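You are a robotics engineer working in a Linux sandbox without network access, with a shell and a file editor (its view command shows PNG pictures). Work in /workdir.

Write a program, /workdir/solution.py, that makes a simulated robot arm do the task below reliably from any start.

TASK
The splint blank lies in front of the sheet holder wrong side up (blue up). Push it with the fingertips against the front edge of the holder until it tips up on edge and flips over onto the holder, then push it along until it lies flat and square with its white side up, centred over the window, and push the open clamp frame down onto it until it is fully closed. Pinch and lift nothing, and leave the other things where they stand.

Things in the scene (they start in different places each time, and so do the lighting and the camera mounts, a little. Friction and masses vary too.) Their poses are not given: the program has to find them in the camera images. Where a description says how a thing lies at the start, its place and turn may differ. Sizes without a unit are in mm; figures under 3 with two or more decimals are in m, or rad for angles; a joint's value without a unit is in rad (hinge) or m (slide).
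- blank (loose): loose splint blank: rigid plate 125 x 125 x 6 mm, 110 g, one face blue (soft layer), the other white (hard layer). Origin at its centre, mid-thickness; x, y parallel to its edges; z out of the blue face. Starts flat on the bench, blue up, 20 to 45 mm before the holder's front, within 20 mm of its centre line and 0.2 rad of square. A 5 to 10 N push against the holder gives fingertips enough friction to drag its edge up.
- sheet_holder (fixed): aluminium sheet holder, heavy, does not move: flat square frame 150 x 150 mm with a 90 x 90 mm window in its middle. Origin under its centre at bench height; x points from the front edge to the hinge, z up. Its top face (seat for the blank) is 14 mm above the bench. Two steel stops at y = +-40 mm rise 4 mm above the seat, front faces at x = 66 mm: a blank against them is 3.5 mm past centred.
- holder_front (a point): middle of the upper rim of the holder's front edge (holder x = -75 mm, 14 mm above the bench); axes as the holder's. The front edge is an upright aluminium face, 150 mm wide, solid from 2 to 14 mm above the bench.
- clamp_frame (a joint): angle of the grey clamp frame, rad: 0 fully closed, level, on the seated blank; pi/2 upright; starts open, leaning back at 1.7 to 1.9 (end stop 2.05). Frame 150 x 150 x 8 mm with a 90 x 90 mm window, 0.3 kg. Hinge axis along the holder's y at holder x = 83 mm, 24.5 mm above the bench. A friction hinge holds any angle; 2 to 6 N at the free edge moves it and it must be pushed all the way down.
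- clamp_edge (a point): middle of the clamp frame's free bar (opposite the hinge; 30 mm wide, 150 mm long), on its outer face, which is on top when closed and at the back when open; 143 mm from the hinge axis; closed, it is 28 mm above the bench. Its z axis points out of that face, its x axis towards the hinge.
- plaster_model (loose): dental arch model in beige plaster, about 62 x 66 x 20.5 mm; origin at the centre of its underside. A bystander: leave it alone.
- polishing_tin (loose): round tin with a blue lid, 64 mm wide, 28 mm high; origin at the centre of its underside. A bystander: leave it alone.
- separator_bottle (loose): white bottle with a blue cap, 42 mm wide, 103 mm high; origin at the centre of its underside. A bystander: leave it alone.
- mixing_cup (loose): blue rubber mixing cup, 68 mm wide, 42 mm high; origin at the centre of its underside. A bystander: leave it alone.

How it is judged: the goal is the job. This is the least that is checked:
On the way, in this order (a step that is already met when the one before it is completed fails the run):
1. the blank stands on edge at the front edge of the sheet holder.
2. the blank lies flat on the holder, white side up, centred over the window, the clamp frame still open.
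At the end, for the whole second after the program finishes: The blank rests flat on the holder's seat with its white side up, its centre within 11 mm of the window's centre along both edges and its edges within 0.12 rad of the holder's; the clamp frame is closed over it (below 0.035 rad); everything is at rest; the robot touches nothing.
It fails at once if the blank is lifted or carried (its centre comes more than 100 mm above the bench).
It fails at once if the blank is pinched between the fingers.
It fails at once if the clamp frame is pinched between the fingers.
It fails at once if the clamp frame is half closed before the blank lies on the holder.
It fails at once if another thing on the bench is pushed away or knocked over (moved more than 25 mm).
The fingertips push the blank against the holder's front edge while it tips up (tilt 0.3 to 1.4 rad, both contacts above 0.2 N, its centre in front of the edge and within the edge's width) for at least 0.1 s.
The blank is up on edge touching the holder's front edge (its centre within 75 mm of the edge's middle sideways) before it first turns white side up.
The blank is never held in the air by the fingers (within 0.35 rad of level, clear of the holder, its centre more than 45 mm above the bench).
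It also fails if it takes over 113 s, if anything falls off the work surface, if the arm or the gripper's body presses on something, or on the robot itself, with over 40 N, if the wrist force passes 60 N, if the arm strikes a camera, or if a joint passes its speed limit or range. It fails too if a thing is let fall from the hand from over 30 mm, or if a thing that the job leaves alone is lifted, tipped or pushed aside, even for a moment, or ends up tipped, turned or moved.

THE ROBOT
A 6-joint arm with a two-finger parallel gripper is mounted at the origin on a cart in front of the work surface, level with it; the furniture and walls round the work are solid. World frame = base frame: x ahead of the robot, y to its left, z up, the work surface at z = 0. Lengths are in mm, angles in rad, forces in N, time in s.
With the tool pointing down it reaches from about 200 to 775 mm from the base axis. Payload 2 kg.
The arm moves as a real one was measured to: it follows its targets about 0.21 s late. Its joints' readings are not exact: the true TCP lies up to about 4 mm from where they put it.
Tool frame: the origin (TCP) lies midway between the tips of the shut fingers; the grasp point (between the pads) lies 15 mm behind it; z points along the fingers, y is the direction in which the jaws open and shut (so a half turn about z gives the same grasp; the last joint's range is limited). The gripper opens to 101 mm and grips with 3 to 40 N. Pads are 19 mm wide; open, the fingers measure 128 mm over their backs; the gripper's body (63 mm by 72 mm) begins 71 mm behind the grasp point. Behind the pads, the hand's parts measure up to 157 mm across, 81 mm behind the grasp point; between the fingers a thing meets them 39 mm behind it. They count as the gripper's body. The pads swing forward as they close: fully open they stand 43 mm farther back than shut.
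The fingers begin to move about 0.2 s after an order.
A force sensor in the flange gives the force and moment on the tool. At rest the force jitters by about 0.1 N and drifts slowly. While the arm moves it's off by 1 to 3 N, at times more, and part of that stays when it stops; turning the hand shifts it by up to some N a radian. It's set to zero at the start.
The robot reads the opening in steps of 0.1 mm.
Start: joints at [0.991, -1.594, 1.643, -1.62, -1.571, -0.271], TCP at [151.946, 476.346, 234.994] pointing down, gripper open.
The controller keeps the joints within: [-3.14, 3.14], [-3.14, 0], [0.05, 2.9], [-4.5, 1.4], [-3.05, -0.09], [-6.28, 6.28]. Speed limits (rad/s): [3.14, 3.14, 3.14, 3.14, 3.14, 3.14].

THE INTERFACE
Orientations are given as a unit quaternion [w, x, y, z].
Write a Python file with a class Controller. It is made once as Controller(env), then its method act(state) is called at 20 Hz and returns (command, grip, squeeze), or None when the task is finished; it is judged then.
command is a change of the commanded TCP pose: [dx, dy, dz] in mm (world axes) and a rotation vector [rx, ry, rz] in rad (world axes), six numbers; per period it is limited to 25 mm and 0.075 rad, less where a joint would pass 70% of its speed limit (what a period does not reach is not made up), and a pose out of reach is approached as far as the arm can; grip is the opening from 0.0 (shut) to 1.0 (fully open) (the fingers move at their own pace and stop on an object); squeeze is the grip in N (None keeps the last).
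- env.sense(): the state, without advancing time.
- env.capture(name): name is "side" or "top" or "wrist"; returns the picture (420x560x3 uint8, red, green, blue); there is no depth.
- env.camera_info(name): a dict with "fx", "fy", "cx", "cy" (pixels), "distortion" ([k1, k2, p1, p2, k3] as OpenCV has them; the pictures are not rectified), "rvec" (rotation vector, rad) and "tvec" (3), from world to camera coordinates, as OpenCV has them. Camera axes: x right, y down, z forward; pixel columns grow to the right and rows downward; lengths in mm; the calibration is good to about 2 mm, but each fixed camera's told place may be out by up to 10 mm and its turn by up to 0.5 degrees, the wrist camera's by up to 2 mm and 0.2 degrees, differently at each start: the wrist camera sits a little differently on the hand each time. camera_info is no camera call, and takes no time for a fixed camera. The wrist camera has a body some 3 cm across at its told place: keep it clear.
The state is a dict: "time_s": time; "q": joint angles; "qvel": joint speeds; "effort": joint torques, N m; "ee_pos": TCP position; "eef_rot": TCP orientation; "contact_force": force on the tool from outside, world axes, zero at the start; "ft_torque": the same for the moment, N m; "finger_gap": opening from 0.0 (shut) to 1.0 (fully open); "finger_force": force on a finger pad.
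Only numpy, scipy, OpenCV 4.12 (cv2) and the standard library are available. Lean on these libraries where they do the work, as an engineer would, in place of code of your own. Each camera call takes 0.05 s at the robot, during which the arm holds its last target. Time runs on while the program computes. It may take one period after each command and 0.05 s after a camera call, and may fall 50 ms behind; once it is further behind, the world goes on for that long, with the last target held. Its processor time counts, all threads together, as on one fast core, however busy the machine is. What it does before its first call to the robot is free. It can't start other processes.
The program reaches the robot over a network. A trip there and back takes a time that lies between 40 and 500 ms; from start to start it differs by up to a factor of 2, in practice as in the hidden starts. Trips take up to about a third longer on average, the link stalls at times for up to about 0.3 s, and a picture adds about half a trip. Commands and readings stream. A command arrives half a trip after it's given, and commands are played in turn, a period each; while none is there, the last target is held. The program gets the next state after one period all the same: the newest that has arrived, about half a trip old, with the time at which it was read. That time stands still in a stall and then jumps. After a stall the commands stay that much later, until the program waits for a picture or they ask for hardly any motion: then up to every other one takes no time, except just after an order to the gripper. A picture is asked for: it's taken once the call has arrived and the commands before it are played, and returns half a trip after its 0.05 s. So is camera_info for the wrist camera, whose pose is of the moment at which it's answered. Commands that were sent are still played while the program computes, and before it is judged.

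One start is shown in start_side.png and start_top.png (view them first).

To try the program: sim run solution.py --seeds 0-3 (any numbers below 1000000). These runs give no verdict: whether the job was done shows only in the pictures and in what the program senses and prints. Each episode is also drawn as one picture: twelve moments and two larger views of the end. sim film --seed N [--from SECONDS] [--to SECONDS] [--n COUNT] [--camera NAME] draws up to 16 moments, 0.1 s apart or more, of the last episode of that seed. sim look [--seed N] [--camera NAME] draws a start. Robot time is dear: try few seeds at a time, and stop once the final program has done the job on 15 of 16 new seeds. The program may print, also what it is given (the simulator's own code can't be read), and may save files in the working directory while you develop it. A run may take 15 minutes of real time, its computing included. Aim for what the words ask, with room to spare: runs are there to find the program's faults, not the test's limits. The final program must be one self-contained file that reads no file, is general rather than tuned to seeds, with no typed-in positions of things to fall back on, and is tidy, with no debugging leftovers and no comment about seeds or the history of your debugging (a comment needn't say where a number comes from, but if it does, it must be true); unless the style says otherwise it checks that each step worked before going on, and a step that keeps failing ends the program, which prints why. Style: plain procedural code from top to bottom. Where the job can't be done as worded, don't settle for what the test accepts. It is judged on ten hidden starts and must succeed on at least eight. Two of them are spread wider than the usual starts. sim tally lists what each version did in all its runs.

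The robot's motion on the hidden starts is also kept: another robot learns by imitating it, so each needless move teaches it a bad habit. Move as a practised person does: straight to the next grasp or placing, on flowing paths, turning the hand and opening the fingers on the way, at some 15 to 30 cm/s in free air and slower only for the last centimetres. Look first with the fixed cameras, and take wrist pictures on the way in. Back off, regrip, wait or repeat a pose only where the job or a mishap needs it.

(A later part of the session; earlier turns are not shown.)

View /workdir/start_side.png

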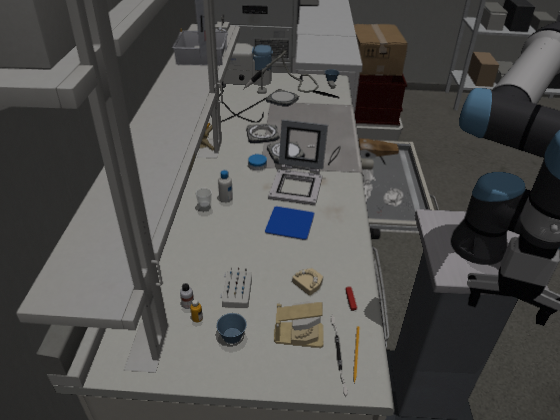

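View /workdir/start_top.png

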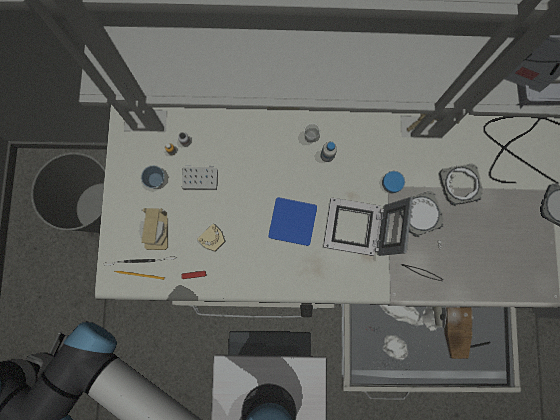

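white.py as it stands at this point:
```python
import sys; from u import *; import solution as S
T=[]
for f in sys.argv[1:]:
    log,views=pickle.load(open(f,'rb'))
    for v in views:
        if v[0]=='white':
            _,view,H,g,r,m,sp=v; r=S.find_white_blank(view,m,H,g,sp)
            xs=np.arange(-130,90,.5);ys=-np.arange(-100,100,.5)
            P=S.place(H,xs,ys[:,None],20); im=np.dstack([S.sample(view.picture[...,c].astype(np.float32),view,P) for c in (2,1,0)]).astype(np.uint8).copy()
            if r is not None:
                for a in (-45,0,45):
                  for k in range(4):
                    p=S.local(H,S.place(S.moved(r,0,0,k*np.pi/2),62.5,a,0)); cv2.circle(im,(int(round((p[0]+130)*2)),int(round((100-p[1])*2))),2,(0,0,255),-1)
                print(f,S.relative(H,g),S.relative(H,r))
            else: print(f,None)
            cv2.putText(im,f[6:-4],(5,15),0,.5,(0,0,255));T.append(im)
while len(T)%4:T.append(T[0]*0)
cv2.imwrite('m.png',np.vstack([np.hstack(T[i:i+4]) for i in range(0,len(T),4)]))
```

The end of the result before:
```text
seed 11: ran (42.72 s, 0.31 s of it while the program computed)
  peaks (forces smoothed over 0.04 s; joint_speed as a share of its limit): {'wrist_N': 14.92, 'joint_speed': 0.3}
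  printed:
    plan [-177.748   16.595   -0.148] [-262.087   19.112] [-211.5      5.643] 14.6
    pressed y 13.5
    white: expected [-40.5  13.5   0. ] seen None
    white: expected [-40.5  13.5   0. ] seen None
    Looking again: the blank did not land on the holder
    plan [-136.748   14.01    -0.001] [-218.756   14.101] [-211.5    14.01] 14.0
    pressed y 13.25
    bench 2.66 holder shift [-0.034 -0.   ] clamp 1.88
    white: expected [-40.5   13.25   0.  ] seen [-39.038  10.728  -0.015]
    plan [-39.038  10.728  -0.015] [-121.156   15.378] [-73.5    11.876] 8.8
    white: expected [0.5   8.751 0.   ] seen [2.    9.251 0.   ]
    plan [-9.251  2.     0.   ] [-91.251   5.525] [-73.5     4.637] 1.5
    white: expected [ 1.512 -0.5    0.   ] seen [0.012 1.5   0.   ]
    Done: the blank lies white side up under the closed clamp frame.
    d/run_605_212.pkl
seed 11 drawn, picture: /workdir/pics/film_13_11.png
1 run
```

```bash
cd /workdir; python3 white.py d/run_605_212.pkl d/run_549_210.pkl; cat solution.py; awk 'length>120' solution.py
```

View /workdir/m.png

```text
"""Flip the splint blank onto the sheet holder, centre it and close the clamp frame.

All pushing is done with the shut fingertips, the hand pointing down and the wrist camera
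trailing. Lengths are in mm, angles in rad, forces in N. A pose on the bench is (x, y, yaw);
a hand pose is (x, y, z, yaw), its yaw being the direction in which the fingertips push.
"""
from types import SimpleNamespace

import cv2
import numpy as np
from scipy.interpolate import BPoly
from scipy.optimize import least_squares
from scipy.spatial.transform import Rotation

# The things
BLANK, THICK = 125.0, 6.0
HALF = BLANK / 2
GYRATION = 80.0                     # the blank's resistance to turning as it slides, as a radius
FRONT, SEAT = -75.0, 14.0           # the holder's front face and top face
GASKET_OUT, GASKET_IN = 55.0, 47.5  # half widths of the dark ring round the window
STOPS = 3.5                         # x of the centre of a blank that lies against the stops
HINGE_X, HINGE_Z = 83.0, 24.5
CLAMP_REACH, CLAMP_OUT, CLAMP_IN = 158.0, 3.5, -4.5  # free edge and faces, from the hinge axis

# The robot
PERIOD = 0.05
TIP = 11.5                  # the shut fingertips are about square: half their width
TIP_RADIUS = 3.0            # rounding of their lower edge
LEVER = 0.327               # from the force sensor to the fingertips, m
STIFFNESS = 6.5             # arm and blank together in a level push, N/mm
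CONTACT_GIVE = 0.045        # the part of that which the joints do not read, mm/N
LAG_SHRINK = 0.01           # the lagging arm runs a circle smaller by this times (turn rate)^2
# outline (y, z in the tool frame) that covers the shut hand in the wrist view
SHUT_HAND = np.array([(19, 5), (22, -15), (48, -35), (48, -110), (-48, -110), (-48, -35), (-22, -15), (-19, 5)])
DOWN = np.array([0.0, 0.0, -1.0])

# The job
STANDOFF = 8.0              # the fingertips come down this far from the edge they will push
SKIM = 1.6                  # their height over the bench while they push
PRESS = 9.5                 # push against the holder while the blank tips up
OVERHANG = 28.0             # about this much of the blank lands in front of the holder
CENTRED, SQUARE = 6.0, 0.06  # near enough to the window's centre and to its edges' direction
OVERLOAD = 45.0             # wrist force at which the job is given up
TRIES = 3


class Failure(Exception):
    """A step did not work and the job cannot go on."""


# ---------------------------------------------------------------- geometry

def wrap(angle, period=2 * np.pi):
    return (angle + period / 2) % period - period / 2


def place(pose, x, y, z):
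    """World points from points given in the frame of a bench pose."""
    x, y, z = np.broadcast_arrays(x, y, z)
    c, s = np.cos(pose[2]), np.sin(pose[2])
    return np.stack([pose[0] + c * x - s * y, pose[1] + s * x + c * y, z], -1).astype(float)


def local(pose, point):
    """x and y of a world point in the frame of a bench pose."""
    c, s = np.cos(pose[2]), np.sin(pose[2])
    dx, dy = point[0] - pose[0], point[1] - pose[1]
    return np.array([c * dx + s * dy, c * dy - s * dx])


def moved(pose, x, y, turn=0.0):
    """A bench pose shifted and turned in its own frame."""
    return np.array([*place(pose, x, y, 0)[:2], pose[2] + turn])


def relative(holder, blank):
    """The blank's pose in the holder's frame, by the edge that is nearest to square."""
    return np.array([*local(holder, blank), wrap(blank[2] - holder[2], np.pi / 2)])


def hand_at(pose, x, y, z):
    """The hand pose at a point of a bench pose's frame, facing along its x axis."""
    return np.append(place(pose, x, y, z), pose[2])


def on_clamp(holder, angle, radius, y, out):
    """World points of the clamp frame: radius from the hinge, out towards its outer face."""
    return place(holder, HINGE_X - radius * np.cos(angle) + out * np.sin(angle), y,
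                 HINGE_Z + radius * np.sin(angle) + out * np.cos(angle))


# ---------------------------------------------------------------- vision

def make_view(picture, info):
    """A picture with its camera: turn takes camera axes to world axes, eye is its place."""
    turn = Rotation.from_rotvec(info["rvec"]).inv()
    matrix = np.array([[info["fx"], 0, info["cx"]], [0, info["fy"], info["cy"]], [0, 0, 1]])
    return SimpleNamespace(picture=picture, matrix=matrix, distortion=np.asarray(info["distortion"]),
                           turn=turn, eye=-turn.apply(info["tvec"]))


def project(view, points):
    """The pixels (column, row) at which the view shows the points."""
    rays = (points.reshape(-1, 3) - view.eye) @ view.turn.as_matrix()
    flat = rays[:, :2] / rays[:, 2:]
    flat *= 1 + view.distortion[0] * np.sum(flat ** 2, 1, keepdims=True)
    return flat * np.diag(view.matrix)[:2] + view.matrix[:2, 2]


def sample(image, view, points):
    """The image's values where the view shows the world points."""
    pixels = project(view, points).astype(np.float32)[None]
    values = cv2.remap(image, pixels, None, cv2.INTER_LINEAR, borderMode=cv2.BORDER_REPLICATE)
    return values.reshape(points.shape[:-1] + image.shape[2:])


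def unproject(view, pixels, z):
    """The world points at height z that the pixels show."""
    flat = cv2.undistortPoints(pixels.astype(float), view.matrix, view.distortion)[:, 0]
    rays = view.turn.apply(np.c_[flat, np.ones(len(flat))])
    return view.eye + rays * (z - view.eye[2]) / rays[:, 2:]


def blueness(view):
    red, _, blue = cv2.split(view.picture.astype(np.float32))
    return (blue - red) / (blue + red + 20)


def brightness(view):
    """Logarithmic, so that an edge is as strong in shadow as in light."""
    return np.log(view.picture.astype(np.float32).mean(2) + 10)


def fit_square(image, view, pose, half, z, reach, min_step):
    """Refine the pose of a level square that is higher in the image than its surroundings.

    Its edges are sought within reach of where the pose puts them. None if they are not there.
    """
    across = np.arange(-reach, reach + 0.1, 0.25)
    points, sides = [], []
    for side in range(4):
        frame = moved(pose, 0, 0, side * np.pi / 2)
        along = np.linspace(12 - half, half - 12, 24)
        profiles = sample(image, view, place(frame, half + across, along[:, None], z))
        for y, drop in zip(along, profiles[:, :-8] - profiles[:, 8:]):
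            if drop.max() > min_step:
                near = abs(np.arange(len(drop)) - drop.argmax()) < 12
                weight = np.clip(drop - drop.max() / 2, 0, None) * near
                points.append(place(frame, half + np.average(across[4:-4], weights=weight), y, z))
                sides.append(side)
    if len(points) < 30:
        return None
    points, sides = np.array(points), np.array(sides)

    def misfit(p):
        normal = p[2] + sides * np.pi / 2
        return (points[:, 0] - p[0]) * np.cos(normal) + (points[:, 1] - p[1]) * np.sin(normal) - p[3]

    fit = least_squares(misfit, [*pose, half], loss="cauchy", f_scale=0.5)
    support = np.bincount(sides[abs(fit.fun) < 1.2], minlength=4)
    return fit.x[:3] if np.sort(support)[1] >= 6 and abs(fit.x[3] - half) < 3.5 else None


def find_blue_blank(view):
    """Pose of the blank lying blue side up on the bench, or None."""
    blue = blueness(view)
    for level in np.median(blue) + np.array([0.24, 0.15, 0.08]):  # glare can wash the blue out
        outlines, _ = cv2.findContours((blue > level).astype(np.uint8), cv2.RETR_EXTERNAL, cv2.CHAIN_APPROX_NONE)
        for outline in sorted(outlines, key=cv2.contourArea, reverse=True)[:8]:
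            outline = unproject(view, outline, THICK)[:, :2].astype(np.float32)
            middle, size, degrees = cv2.minAreaRect(outline)
            if max(abs(np.array(size) - BLANK)) < 14 and cv2.contourArea(outline) > 0.8 * BLANK ** 2:
                pose = fit_square(blue, view, np.array([*middle, np.radians(degrees)]), HALF, THICK, 7, 0.04)
                if pose is not None:
                    return pose
    return None


def find_holder(view, blank):
    """Pose of the holder, by its dark ring, sought off each of the blank's four edges; or None."""
    dark = -brightness(view)
    cell, margin = 3.0, 69.0
    ticks = abs(np.arange(-margin, margin + 1, cell))
    off_ring = abs(np.maximum(ticks, ticks[:, None]) - (GASKET_OUT + GASKET_IN) / 2)
    ring = np.clip(((GASKET_OUT - GASKET_IN) / 2 - off_ring) / cell + 0.5, 0, 1).astype(np.float32)
    xs, ys = np.arange(55, 290, cell), np.arange(-165, 165, cell)
    best_score, best = 0.5, None
    for turn in (np.arange(4)[:, None] * np.pi / 2 + np.linspace(-0.42, 0.42, 13)).ravel():
        frame = moved(blank, 0, 0, turn)
        plan = sample(dark, view, place(frame, xs, ys[:, None], SEAT))
        _, score, _, (i, j) = cv2.minMaxLoc(cv2.matchTemplate(plan, ring, cv2.TM_CCOEFF_NORMED))
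        if score > best_score:
            best_score, best = score, moved(frame, xs[i] + margin, ys[j] + margin)
    return None if best is None else fit_square(dark, view, best, GASKET_OUT, SEAT, 6, 0.1)


def find_clamp_angle(view, holder):
    """Angle of the open clamp frame, by the outline of its dark inner face."""
    light = brightness(view)
    angles = np.arange(1.5, 2.06, 0.005)
    spread = np.linspace(-1, 1, 25)

    def edge(inside, outside):
        inside, outside = (sample(light, view, on_clamp(holder, angles[:, None], *p)) for p in (inside, outside))
        return np.tanh((outside - inside) / 0.3).mean(1)

    y = 70 * spread
    score = 2 * edge((CLAMP_REACH, y, CLAMP_IN - 2.5), (CLAMP_REACH, y, CLAMP_IN + 2.5))
    score += abs(edge((CLAMP_REACH, y, CLAMP_OUT - 2.5), (CLAMP_REACH, y, CLAMP_OUT + 2.5)))
    radius = CLAMP_REACH - 40 + 38 * spread
    for side in (-1, 1):
        score += edge((radius, 72 * side, CLAMP_IN), (radius, 78 * side, CLAMP_IN))
    return angles[score.argmax()]


def is_crowded(view, spot):
    """Whether the beige plaster model stands where the fingertips would come down at the spot."""
    blue = cv2.GaussianBlur(blueness(view), (0, 0), 1)
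    bench = np.median(sample(blue, view, place(spot, np.arange(-70, 10, 4), np.arange(-100, 100, 4)[:, None], 0)))
    room = np.linspace(-TIP - 5, TIP + 5, 33)
    return np.count_nonzero(sample(blue, view, place(spot, room, room[:, None], 8)) < bench - 0.05) > 4


def find_pressed_blank(view, holder):
    """The y of the blue blank that lies against the holder's front, from its sides; or None."""
    ys = np.arange(-120, 120, 0.5)
    line = sample(blueness(view), view, place(holder, FRONT - BLANK + 11, ys, THICK))
    blue = ys[line > max(0.1, np.percentile(line, 85) / 2)]
    return (blue[0] + blue[-1]) / 2 if len(blue) and abs(blue[-1] - blue[0] - BLANK) < 5 else None


def find_white_blank(view, mount, holder, expected, spread):
    """Pose of the blank lying white side up on the holder, or None.

    White on aluminium is a faint edge, a little brighter and warmer inside. So the hand and the
    holder's own outline are left out, and a pose counts for less the more spreads (x, y) it
    lies from the expected one.
    """
    light = brightness(view)
    hand = project(mount, np.c_[np.full(len(SHUT_HAND), TIP), SHUT_HAND])
    rim = project(view, place(holder, FRONT * np.array([1, 1, -1, -1]), FRONT * np.array([1, -1, -1, 1]), SEAT))
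    for outline, thickness in ((hand, cv2.FILLED), (rim, 9)):
        cv2.drawContours(light, [outline.round().astype(np.int32)], 0, np.nan, thickness)

    cues = np.dstack([light, -blueness(view)])
    along = np.linspace(-52, 52, 21)[:, None]
    across = np.arange(-29, 29.1, 0.5)
    shifts = across[2:-2]

    def edge(frame):
        profiles = sample(cues, view, place(frame, HALF + across, along, SEAT + THICK))
        brighter, warmer = np.moveaxis(profiles[:, :-4] - profiles[:, 4:], 2, 0)
        evidence = np.tanh(np.maximum(brighter, -brighter / 2) / 0.06) + np.tanh(warmer / 0.015)
        return np.nan_to_num(evidence).mean(0)

    best_score, best = -np.inf, None
    for skew in np.linspace(-0.165, 0.165, 23):
        frame = np.append(expected[:2], holder[2] + skew)
        edges = [edge(moved(frame, 0, 0, side * np.pi / 2)) for side in range(4)]
        in_x, in_y = (edges[i] + edges[i + 2][::-1] - 0.15 * np.log1p((shifts / spread[i]) ** 2) for i in (0, 1))
        if in_x.max() + in_y.max() > best_score:
            best_score = in_x.max() + in_y.max()
            best = moved(frame, shifts[in_x.argmax()], shifts[in_y.argmax()])
    return best if hides_gasket(light, view, holder, best) else None


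def hides_gasket(light, view, holder, blank):
    """Whether something white covers the holder's dark ring where the blank is said to lie."""
    bars = [moved(holder, 0, 0, side * np.pi / 2) for side in range(4)]
    along = np.linspace(-0.9, 0.9, 41)
    inside, ring, outside = (np.vstack([place(bar, x, along * x, SEAT) for bar in bars])
                             for x in (GASKET_IN - 7, GASKET_OUT - 2.5, GASKET_OUT + 4))
    darker = np.minimum(sample(light, view, inside), sample(light, view, outside)) - sample(light, view, ring)
    under = (abs(local(blank, ring.T)).max(0) < HALF - 2) & np.isfinite(darker)
    if under.sum() < 30:
        return False
    return np.mean(darker[under] > 0.3) < 0.15 and np.median(sample(blueness(view), view, ring[under])) < 0.2


# ---------------------------------------------------------------- moving and sensing

def tool_turn(state):
    return Rotation.from_quat(np.roll(state["eef_rot"], -1))


def tip_force(arm):
    """Force on the fingertips; the pad reading is free of the wrist sensor's drift."""
    return 2 * arm.state["finger_force"]


def step(arm, pose):
    """Command one period."""
    if np.linalg.norm(arm.state["contact_force"]) > arm.force_limit:
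        raise Failure("the hand has run into something")
    change = pose - arm.pose
    arm.pose = np.array(pose, float)
    arm.state = yield np.r_[change[:3], 0, 0, change[3]], arm.grip, None


def hold(arm, seconds):
    for _ in range(round(seconds / PERIOD)):
        yield from step(arm, arm.pose)


def ease(length, speed, ramp):
    """Shares of a way done after each period, with soft ramps at both ends."""
    speeds = np.convolve(np.ones(max(1, int(np.ceil(length / speed / PERIOD)))),
                         np.hanning(round(ramp / PERIOD) + 2)[1:-1])
    return np.cumsum(speeds) / speeds.sum()


def glide(arm, *poses, speed=280, ramp=0.5):
    """Move to the last pose along a Bezier curve that the others shape."""
    curve = BPoly(np.array([arm.pose, *poses])[:, None], [0, 1])
    knots = np.linspace(0, 1, 200)
    way = np.linalg.norm(np.diff(curve(knots), axis=0) * [1, 1, 1, 250], axis=1)
    way = np.r_[0, np.cumsum(way)]
    for share in ease(way[-1], speed, ramp):
        yield from step(arm, curve(np.interp(share * way[-1], way, knots)))


def feel(arm, direction, force, speed, lead, limit):
    """Creep along a direction until the fingertips feel the force; False if they never do.

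    The command stays within lead of the arm's last known place, which bounds the force
    however late the readings are.
    """
    start, sent = arm.pose, 0.0
    for _ in range(round((3 * limit / speed + 2) / PERIOD)):
        if tip_force(arm) > force:
            return True
        reached = (arm.state["ee_pos"] - start[:3]) @ direction
        sent = max(sent, min(sent + speed * PERIOD, max(reached, 0) + lead, limit))
        yield from step(arm, start + np.append(sent * direction, 0))
    return False


def look(arm):
    """A wrist view from where the arm comes to rest."""
    yield from hold(arm, 0.25)
    picture = arm.env.capture("wrist")
    arm.state = arm.env.sense()
    hand, mount = tool_turn(arm.state), arm.mount
    return SimpleNamespace(picture=picture, matrix=mount.matrix, distortion=mount.distortion,
                           turn=hand * mount.turn, eye=arm.state["ee_pos"] + hand.apply(mount.eye))


# ---------------------------------------------------------------- the steps of the job

def survey(env):
    """Holder, blank and clamp angle from the top camera."""
    for _ in range(TRIES):
        view = make_view(env.capture("top"), env.camera_info("top"))
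        blank = find_blue_blank(view)
        holder = None if blank is None else find_holder(view, blank)
        if holder is not None:
            return holder, blank, find_clamp_angle(view, holder)
    raise Failure("the top camera does not show the blank in front of the holder")


def start_arm(env):
    """The arm's record: commanded pose and grip, last state, wrist camera in the tool frame."""
    mount = make_view(None, env.camera_info("wrist"))
    state = env.sense()
    hand = tool_turn(state)
    mount.turn, mount.eye = hand.inv() * mount.turn, hand.inv().apply(mount.eye - state["ee_pos"])
    ahead = hand.apply([-1, 0, 0])
    pose = np.append(state["ee_pos"], np.arctan2(ahead[1], ahead[0]))
    return SimpleNamespace(env=env, state=state, pose=pose, grip=1.0, mount=mount,
                           idle_moment=state["ft_torque"], force_limit=OVERLOAD)


def look_closer(arm, holder, blank):
    """Go over the blank's rear edge with the fingers open. Returns the view and the blank in it."""
    arm.grip = 1.0
    x, y = local(holder, blank)
    for back, z in ((10, 200), (45, 230)):
        yield from glide(arm, hand_at(holder, x - HALF - back, y / 2, z))
        view = yield from look(arm)
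        blank = find_blue_blank(view)
        if blank is not None:
            return view, blank
    raise Failure("the wrist camera does not show the blank lying on the bench")


def refine_holder(view, holder, old_blank, blank):
    """The holder's pose from the wrist view, given how the top camera saw it and the blank."""
    distance = local(holder, old_blank)[0]
    holder = holder + np.append(blank[:2] - old_blank[:2], 0)
    for reach in (9, 4):
        seen = fit_square(-brightness(view), view, holder, GASKET_OUT, SEAT, reach, 0.15)
        holder = holder if seen is None else seen
    # The wrist camera sees the holder at a slant, so the top camera judges its distance better.
    return moved(holder, local(holder, blank)[0] - distance, 0)


def touch_down(arm, pose):
    """Shut the fingers and come down on the surface at the pose; its height as the arm reads it."""
    arm.grip = 0.0
    yield from glide(arm, pose + [0, 0, 70, 0], pose + [0, 0, 5.5, 0], speed=220)
    felt = yield from feel(arm, DOWN, 0.5, speed=3.5, lead=1.3, limit=12)
    height = arm.state["ee_pos"][2] + 0.02 * tip_force(arm)
    if not felt or height > pose[2] + 6:
        raise Failure("the fingertips did not come down where they should")
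    return height


def draw_forward(arm, holder, blank):
    """Make room behind the blank: slide it ahead under the fingertips. Returns where it should lie."""
    x, y, skew = relative(holder, blank)
    ahead = np.clip(FRONT - HALF - x - 8, 4, 14)
    top = yield from touch_down(arm, hand_at(holder, x, y, THICK))
    yield from step(arm, hand_at(holder, x, y, top - 0.6))
    yield from glide(arm, hand_at(holder, x + ahead, y, top - 0.6), speed=35, ramp=0.3)
    yield from hold(arm, 0.2)
    return moved(holder, x + ahead, y, skew)


def plan_push(holder, blank, goal_x, max_slant, max_side):
    """A straight push on the blank's rear edge that takes its centre to goal_x in the holder's frame.

    The push slants towards the centre line, and acts so far off the edge's middle that the
    blank turns square on the way. Returns, in the holder's frame, where the fingertips start
    and end, and the y at which the blank should arrive.
    """
    x, y, skew = lie = relative(holder, blank)
    most = max_slant * max(goal_x - x, 0)
    shift = np.clip(-y, -most, most)
    travel = max(goal_x - x, STANDOFF)
    turning = GYRATION ** 2 * skew / travel
    turning -= np.clip(turning, -TIP, TIP)  # a skew edge meets the fingertips' corner first
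    side = np.clip(turning - HALF * shift / travel, -max_side, max_side)
    touch = place(lie, -HALF, side, 0)[:2] - [TIP * (1 + abs(skew)), 0]
    end = np.array([goal_x - HALF - TIP, y + shift + side])
    start = touch - STANDOFF * np.array([1, (end[1] - touch[1]) / max(end[0] - touch[0], STANDOFF)])
    return start, end, y + shift


def push_to_holder(arm, holder, start, end):
    """Feel for the bench and push the blank up against the holder. Returns the bench's height."""
    bench = yield from touch_down(arm, hand_at(holder, *start, 0))
    yield from glide(arm, hand_at(holder, *start, bench + SKIM), speed=30, ramp=0.05)
    yield from glide(arm, hand_at(holder, end[0] - 4, end[1], bench + SKIM), speed=50, ramp=0.4)
    if not (yield from feel(arm, place((0, 0, holder[2]), 1, 0, 0), 3.0, speed=5, lead=2.2, limit=13)):
        raise Failure("the blank did not come up against the holder")
    return bench


def side_force(arm, holder):
    """Force on the fingertips along the holder's y axis, from the moment, which drifts little."""
    return local((0, 0, holder[2]), arm.state["ft_torque"] - arm.idle_moment)[0] / LEVER


def trim(arm, holder):
    """This period's give, into the blank and sideways, for a steady and straight push."""
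    errors = np.clip([PRESS - tip_force(arm), side_force(arm, holder)], -8, 8)
    return PERIOD * errors / STIFFNESS


def press(arm, holder, offset):
    """Settle on a steady push. Returns the holder, placed by touch, and the blank's y as seen."""
    def contact():
        return local(holder, arm.state["ee_pos"])[0] - CONTACT_GIVE * tip_force(arm)

    yield from step(arm, hand_at(holder, contact() + PRESS / STIFFNESS, local(holder, arm.pose)[1], arm.pose[2]))
    seen = find_pressed_blank((yield from look(arm)), holder)
    for _ in range(round(6 / PERIOD)):
        if abs(tip_force(arm) - PRESS) < 3 and abs(side_force(arm, holder)) < 2.5:
            return moved(holder, contact() + TIP + BLANK - FRONT, 0), offset if seen is None else seen
        yield from step(arm, hand_at(holder, *(local(holder, arm.pose) + 1.5 * trim(arm, holder)), arm.pose[2]))
    raise Failure("the blank does not lie firm and square against the holder")


def tip_over(arm, holder, bench):
    """Keep pressing, take the blank's edge up and over on an arc, and let it go past upright."""
    give = local(holder, arm.pose) + [TIP + BLANK - FRONT, 0]
    tilts = 2.0 * ease(2.0, 0.6, 0.6)
    for tilt, rate in zip(tilts, np.gradient(tilts, PERIOD)):
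        sin, cos = np.sin(tilt), np.cos(tilt)
        if tilt < 1.7:
            give += trim(arm, holder)
        depth = give[0] * (1 - 0.3 * sin ** 2)  # the arm is stiffer downwards
        length = BLANK * (1 + LAG_SHRINK * rate ** 2) - depth + np.interp(tilt, [1.84, 2.0], [0, 3])
        if tilt < np.pi / 2:  # the fingertips' rounded edge bears on the blank's end face
            length -= TIP_RADIUS * (sin + cos - 1)
            x, z = -length * cos - (THICK - SKIM) * sin, length * sin + SKIM * cos
        else:                 # their ends bear on its white edge, as it leans over the holder's rim
            x, z = -length * cos - THICK * sin + SKIM + SEAT * cos / sin, length * sin - THICK * cos
        yield from step(arm, hand_at(holder, FRONT + x - TIP, give[1], bench + z))


def look_on_holder(arm, holder, expected, spread):
    """Pose of the blank if it lies white side up on the holder, else None."""
    for _ in range(2):
        blank = find_white_blank((yield from look(arm)), arm.mount, holder, expected, spread)
        if blank is not None:
            return blank
    return None


def flip(arm, view, holder, blank):
    """Flip the blank onto the holder. Returns holder, blank and the bench's height."""
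    for _ in range(TRIES):
        start, end, offset = plan_push(holder, blank, FRONT - HALF, max_slant=0.45, max_side=25)
        if is_crowded(view, moved(holder, *start)):
            trouble = "the plaster model leaves no room behind the blank"
            blank = yield from draw_forward(arm, holder, blank)
        else:
            bench = yield from push_to_holder(arm, holder, start, end)
            holder, offset = yield from press(arm, holder, offset)
            yield from tip_over(arm, holder, bench)
            blank = yield from look_on_holder(arm, holder, moved(holder, FRONT - OVERHANG + HALF, offset), (12, 2))
            if blank is not None:
                return holder, blank, bench
            trouble = "the blank did not land on the holder"
            blank = moved(holder, FRONT - HALF, offset)
        print("Looking again:", trouble)
        view, blank = yield from look_closer(arm, holder, blank)
    raise Failure(trouble)


def slide(arm, holder, blank, bench):
    """Push the blank towards the window's centre, from behind or else from a side.

    Ends above it, on the way to the clamp frame, and returns where it should now lie.
    """
    x, y, _ = relative(holder, blank)
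    frame, goal_x = holder, 0.5
    if -x < CENTRED <= abs(y):
        frame = moved(holder, 0, 0, -np.sign(y) * np.pi / 2)
    elif -x < CENTRED:
        goal_x = STOPS  # only its turn is wrong: square it against the stops
    start, end, offset = plan_push(frame, blank, goal_x, max_slant=0.55, max_side=40)
    start, end = (hand_at(frame, *point, bench + SEAT + THICK / 2) for point in (start, end))
    above = start + [0, 0, 60, 0]
    yield from glide(arm, above, above, start, speed=220)
    yield from glide(arm, end, speed=55, ramp=0.4)
    clear = end + 12 * (start - end) / np.linalg.norm(start - end) + [0, 0, 25, 0]
    yield from glide(arm, clear, hand_at(holder, -10, 0, bench + 150), speed=250)
    return moved(frame, goal_x, offset, holder[2] - frame[2])


def centre(arm, holder, blank, bench):
    """Push the blank along until it is seen to lie square over the window."""
    for _ in range(TRIES):
        goal = yield from slide(arm, holder, blank, bench)
        blank = yield from look_on_holder(arm, holder, goal, (4, 3))
        if blank is None:
            raise Failure("the blank no longer lies on the holder")
        x, y, skew = relative(holder, blank)
        if max(abs(x), abs(y)) < CENTRED and abs(skew) < SQUARE:
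            return
    raise Failure(f"the blank stays off centre by {x:.0f} and {y:.0f} mm and {skew:.2f} rad")


def close_clamp(arm, holder, angle, bench):
    """Go over the clamp frame, bring it down on an arc, press it home and lift off."""
    def fingertips(at):
        point = on_clamp(holder, at, CLAMP_REACH - 14, 0, CLAMP_OUT) + [0, 0, bench]
        return np.append(point + place((0, 0, holder[2]), TIP, 0, 0), holder[2])

    first, last = angle + 0.13, 0.02
    top = bench + HINGE_Z + CLAMP_REACH
    behind = local(holder, fingertips(first))[0]
    yield from glide(arm, hand_at(holder, 40, 0, top + 30), hand_at(holder, behind + 15, 0, top + 50),
                     hand_at(holder, behind + 15, 0, top + 15), fingertips(first), speed=250)
    for share in ease((first - last) * CLAMP_REACH, 170, 0.6):
        yield from step(arm, fingertips(first + share * (last - first)))
    pressed = yield from feel(arm, DOWN, 8, speed=4, lead=1.3, limit=8)
    still_open = (arm.state["ee_pos"][2] - fingertips(0)[2]) / CLAMP_REACH
    yield from glide(arm, arm.pose + [0, 0, 60, 0], speed=200, ramp=0.4)
    if not pressed or abs(still_open) > 0.025:
        raise Failure(f"the clamp frame did not come to rest on the blank ({still_open:.3f} rad)")


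def run(env):
    holder, blank, angle = survey(env)
    arm = start_arm(env)
    holder[2] = arm.pose[3] + wrap(holder[2] - arm.pose[3])
    try:
        view, near_blank = yield from look_closer(arm, holder, blank)
        holder = refine_holder(view, holder, blank, near_blank)
        holder, blank, bench = yield from flip(arm, view, holder, near_blank)
        yield from centre(arm, holder, blank, bench)
        yield from close_clamp(arm, holder, angle, bench)
        print("Done: the blank lies white side up under the closed clamp frame.")
    except Failure as failure:
        print("Stopped:", failure)
        arm.force_limit = np.inf
        yield from glide(arm, arm.pose + [0, 0, 30, 0], speed=100, ramp=0.2)
    yield from hold(arm, 0.2)


class Controller:
    def __init__(self, env):
        self.job = run(env)
        self.started = False

    def act(self, state):
        try:
            command = self.job.send(state if self.started else None)
            self.started = True
            return command
        except StopIteration:
            return None
        except Failure as failure:
            print("Stopped:", failure)
            return None
Traceback (most recent call last):
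  File "/workdir/white.py", line 9, in <module>
    P=S.place(H,xs,ys[:,None],20); im=np.dstack([S.sample(view.picture[...,c].astype(np.float32),view,P) for c in (2,1,0)]).astype(np.uint8).copy()
                                                 ~~~~~~~~^^^^^^^^^^^^^^^^^^^^^^^^^^^^^^^^^^^^^^^^^^^^^^^
  File "/workdir/solution.py", line 113, in sample
    values = cv2.remap(image, pixels, None, cv2.INTER_LINEAR, borderMode=cv2.BORDER_REPLICATE)
cv2.error: OpenCV(4.12.0) /io/opencv/modules/imgproc/src/imgwarp.cpp:1713: error: (-215:Assertion failed) dst.cols < SHRT_MAX && dst.rows < SHRT_MAX && src.cols < SHRT_MAX && src.rows < SHRT_MAX in function 'remap'
```

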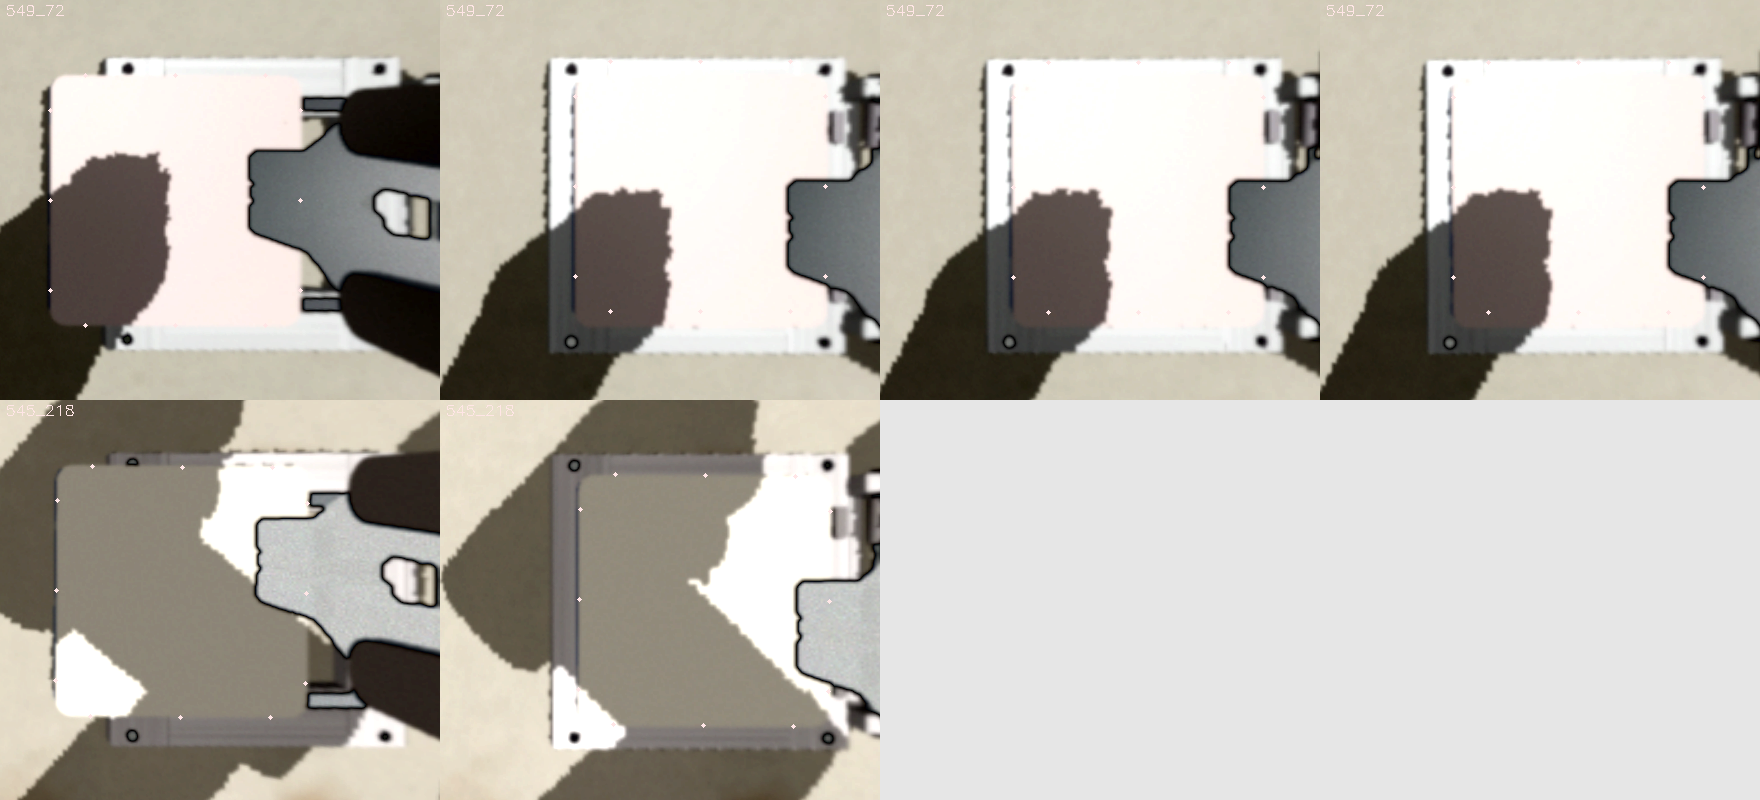

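```bash
cd /workdir; python3 - <<'E'
s=open('solution.py').read()
def rep(a,b):
    global s
    assert a in s,a; s=s.replace(a,b)
rep(".astype(np.float32)[None]\n",".astype(np.float32).reshape(len(points), -1, 2)\n")
rep('''    frame, goal_x = holder, 0.5
    if -x < CENTRED <= abs(y):
        frame = moved(holder, 0, 0, -np.sign(y) * np.pi / 2)
''','''    frame, yaw, goal_x = holder, holder[2], 0.5
    if -x < CENTRED <= abs(y):
        frame = moved(holder, 0, 0, -np.sign(y) * np.pi / 2)
        outwards = np.arctan2(holder[1], holder[0])  # keeps the camera on the robot's side, off the shelf
        yaw = outwards + wrap(frame[2] - outwards, np.pi)
''')
rep("(hand_at(frame, *point, bench + SEAT + THICK / 2) for point in (start, end))","(np.append(place(frame, *point, bench + SEAT + THICK / 2), yaw) for point in (start, end))")
rep('''    pressed = yield from feel(arm, DOWN, 8, speed=4, lead=1.3, limit=8)
    still_open = (arm.state["ee_pos"][2] - fingertips(0)[2]) / CLAMP_REACH
''','''    for force in (8, 16):  # harder if it was only a stiff hinge that pushed back
        pressed = yield from feel(arm, DOWN, force, speed=4, lead=1.3, limit=8)
        still_open = (arm.state["ee_pos"][2] - fingertips(0)[2]) / CLAMP_REACH
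        if still_open < 0.01:
            break
''')
rep("    way = np.linalg.norm(np.diff(curve(knots), axis=0) * [1, 1, 1, 250], axis=1)\n","    way = np.linalg.norm(np.diff(curve(knots), axis=0) * [1, 1, 1, 250], axis=1)  # a radian counts as 250 mm\n")
rep('''    return arm.state["ee_pos"][2] + 0.02''' if False else '''arm.state["ee_pos"][2] + 0.02 * tip_force(arm)\n''','''arm.state["ee_pos"][2] + 0.02 * tip_force(arm)  # the contact gives a little\n''')
rep("def tip_force(arm):\n    \"\"\"Force on the fingertips; the pad reading is free of the wrist sensor's drift.\"\"\"","def tip_force(arm):\n    \"\"\"Force on both fingertips together; the pad reading is free of the wrist sensor's drift.\"\"\"")
rep("def run(env):\n","def run(env):\n    \"\"\"The whole job: yields a command for each period and is sent the next state.\"\"\"\n")
open('solution.py','w').write(s)
E
(cat solution.py devtail.py; cat <<'E'
_pl=plan_push
def plan_push(h,b,g,max_slant,max_side): return _pl(h,b,g,0.05,max_side)
E
) > devB.py; sim run devB.py --seeds 21;  python3 white.py d/run_605_212.pkl d/run_549_210.pkl d/run_626_176.pkl
```

View /workdir/m.png

```text
seed 21: ran (32.28 s, 0.36 s of it while the program computed)
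  peaks (forces smoothed over 0.04 s; joint_speed as a share of its limit): {'wrist_N': 15.56, 'joint_speed': 0.29}
  printed:
    plan [-167.564   19.044   -0.154] [-253.396   13.318] [-211.5    -0.68] 17.5
    pressed y None
    bench 2.64 holder shift [-1.093 -0.   ] clamp 1.91
    white: expected [-40.5    17.541   0.   ] seen [-39.85   12.558   0.03 ]
    plan [-39.85   12.558   0.03 ] [-122.261   13.835] [-73.5    13.666] 10.5
    white: expected [ 0.5   10.541  0.   ] seen [-0.007 11.033  0.015]
    plan [-11.033  -0.007   0.015] [-93.198  -1.631] [-73.5   -0.04] 0.0
    white: expected [-0.  -0.5  0. ] seen [-1.5  1.   0. ]
    Done: the blank lies white side up under the closed clamp frame.
    d/run_626_176.pkl
seed 21 drawn, picture: /workdir/pics/film_14_21.png
1 run
d/run_605_212.pkl None
d/run_605_212.pkl None
d/run_605_212.pkl [-40.5   13.25   0.  ] [-39.038  10.728  -0.015]
d/run_605_212.pkl [0.5   8.751 0.   ] [2.    9.251 0.   ]
d/run_605_212.pkl [ 1.512 -0.5    0.   ] [0.012 1.5   0.   ]
d/run_549_210.pkl [-40.5   20.75   0.  ] [-37.941  18.826   0.03 ]
d/run_549_210.pkl [ 0.5 -0.   0. ] [0. 0. 0.]
d/run_626_176.pkl [-40.5    17.541   0.   ] [-39.85   12.558   0.03 ]
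d/run_626_176.pkl [ 0.5   10.541  0.   ] [-0.007 11.033  0.015]
d/run_626_176.pkl [-0.  -0.5  0. ] [-1.5  1.   0. ]
```

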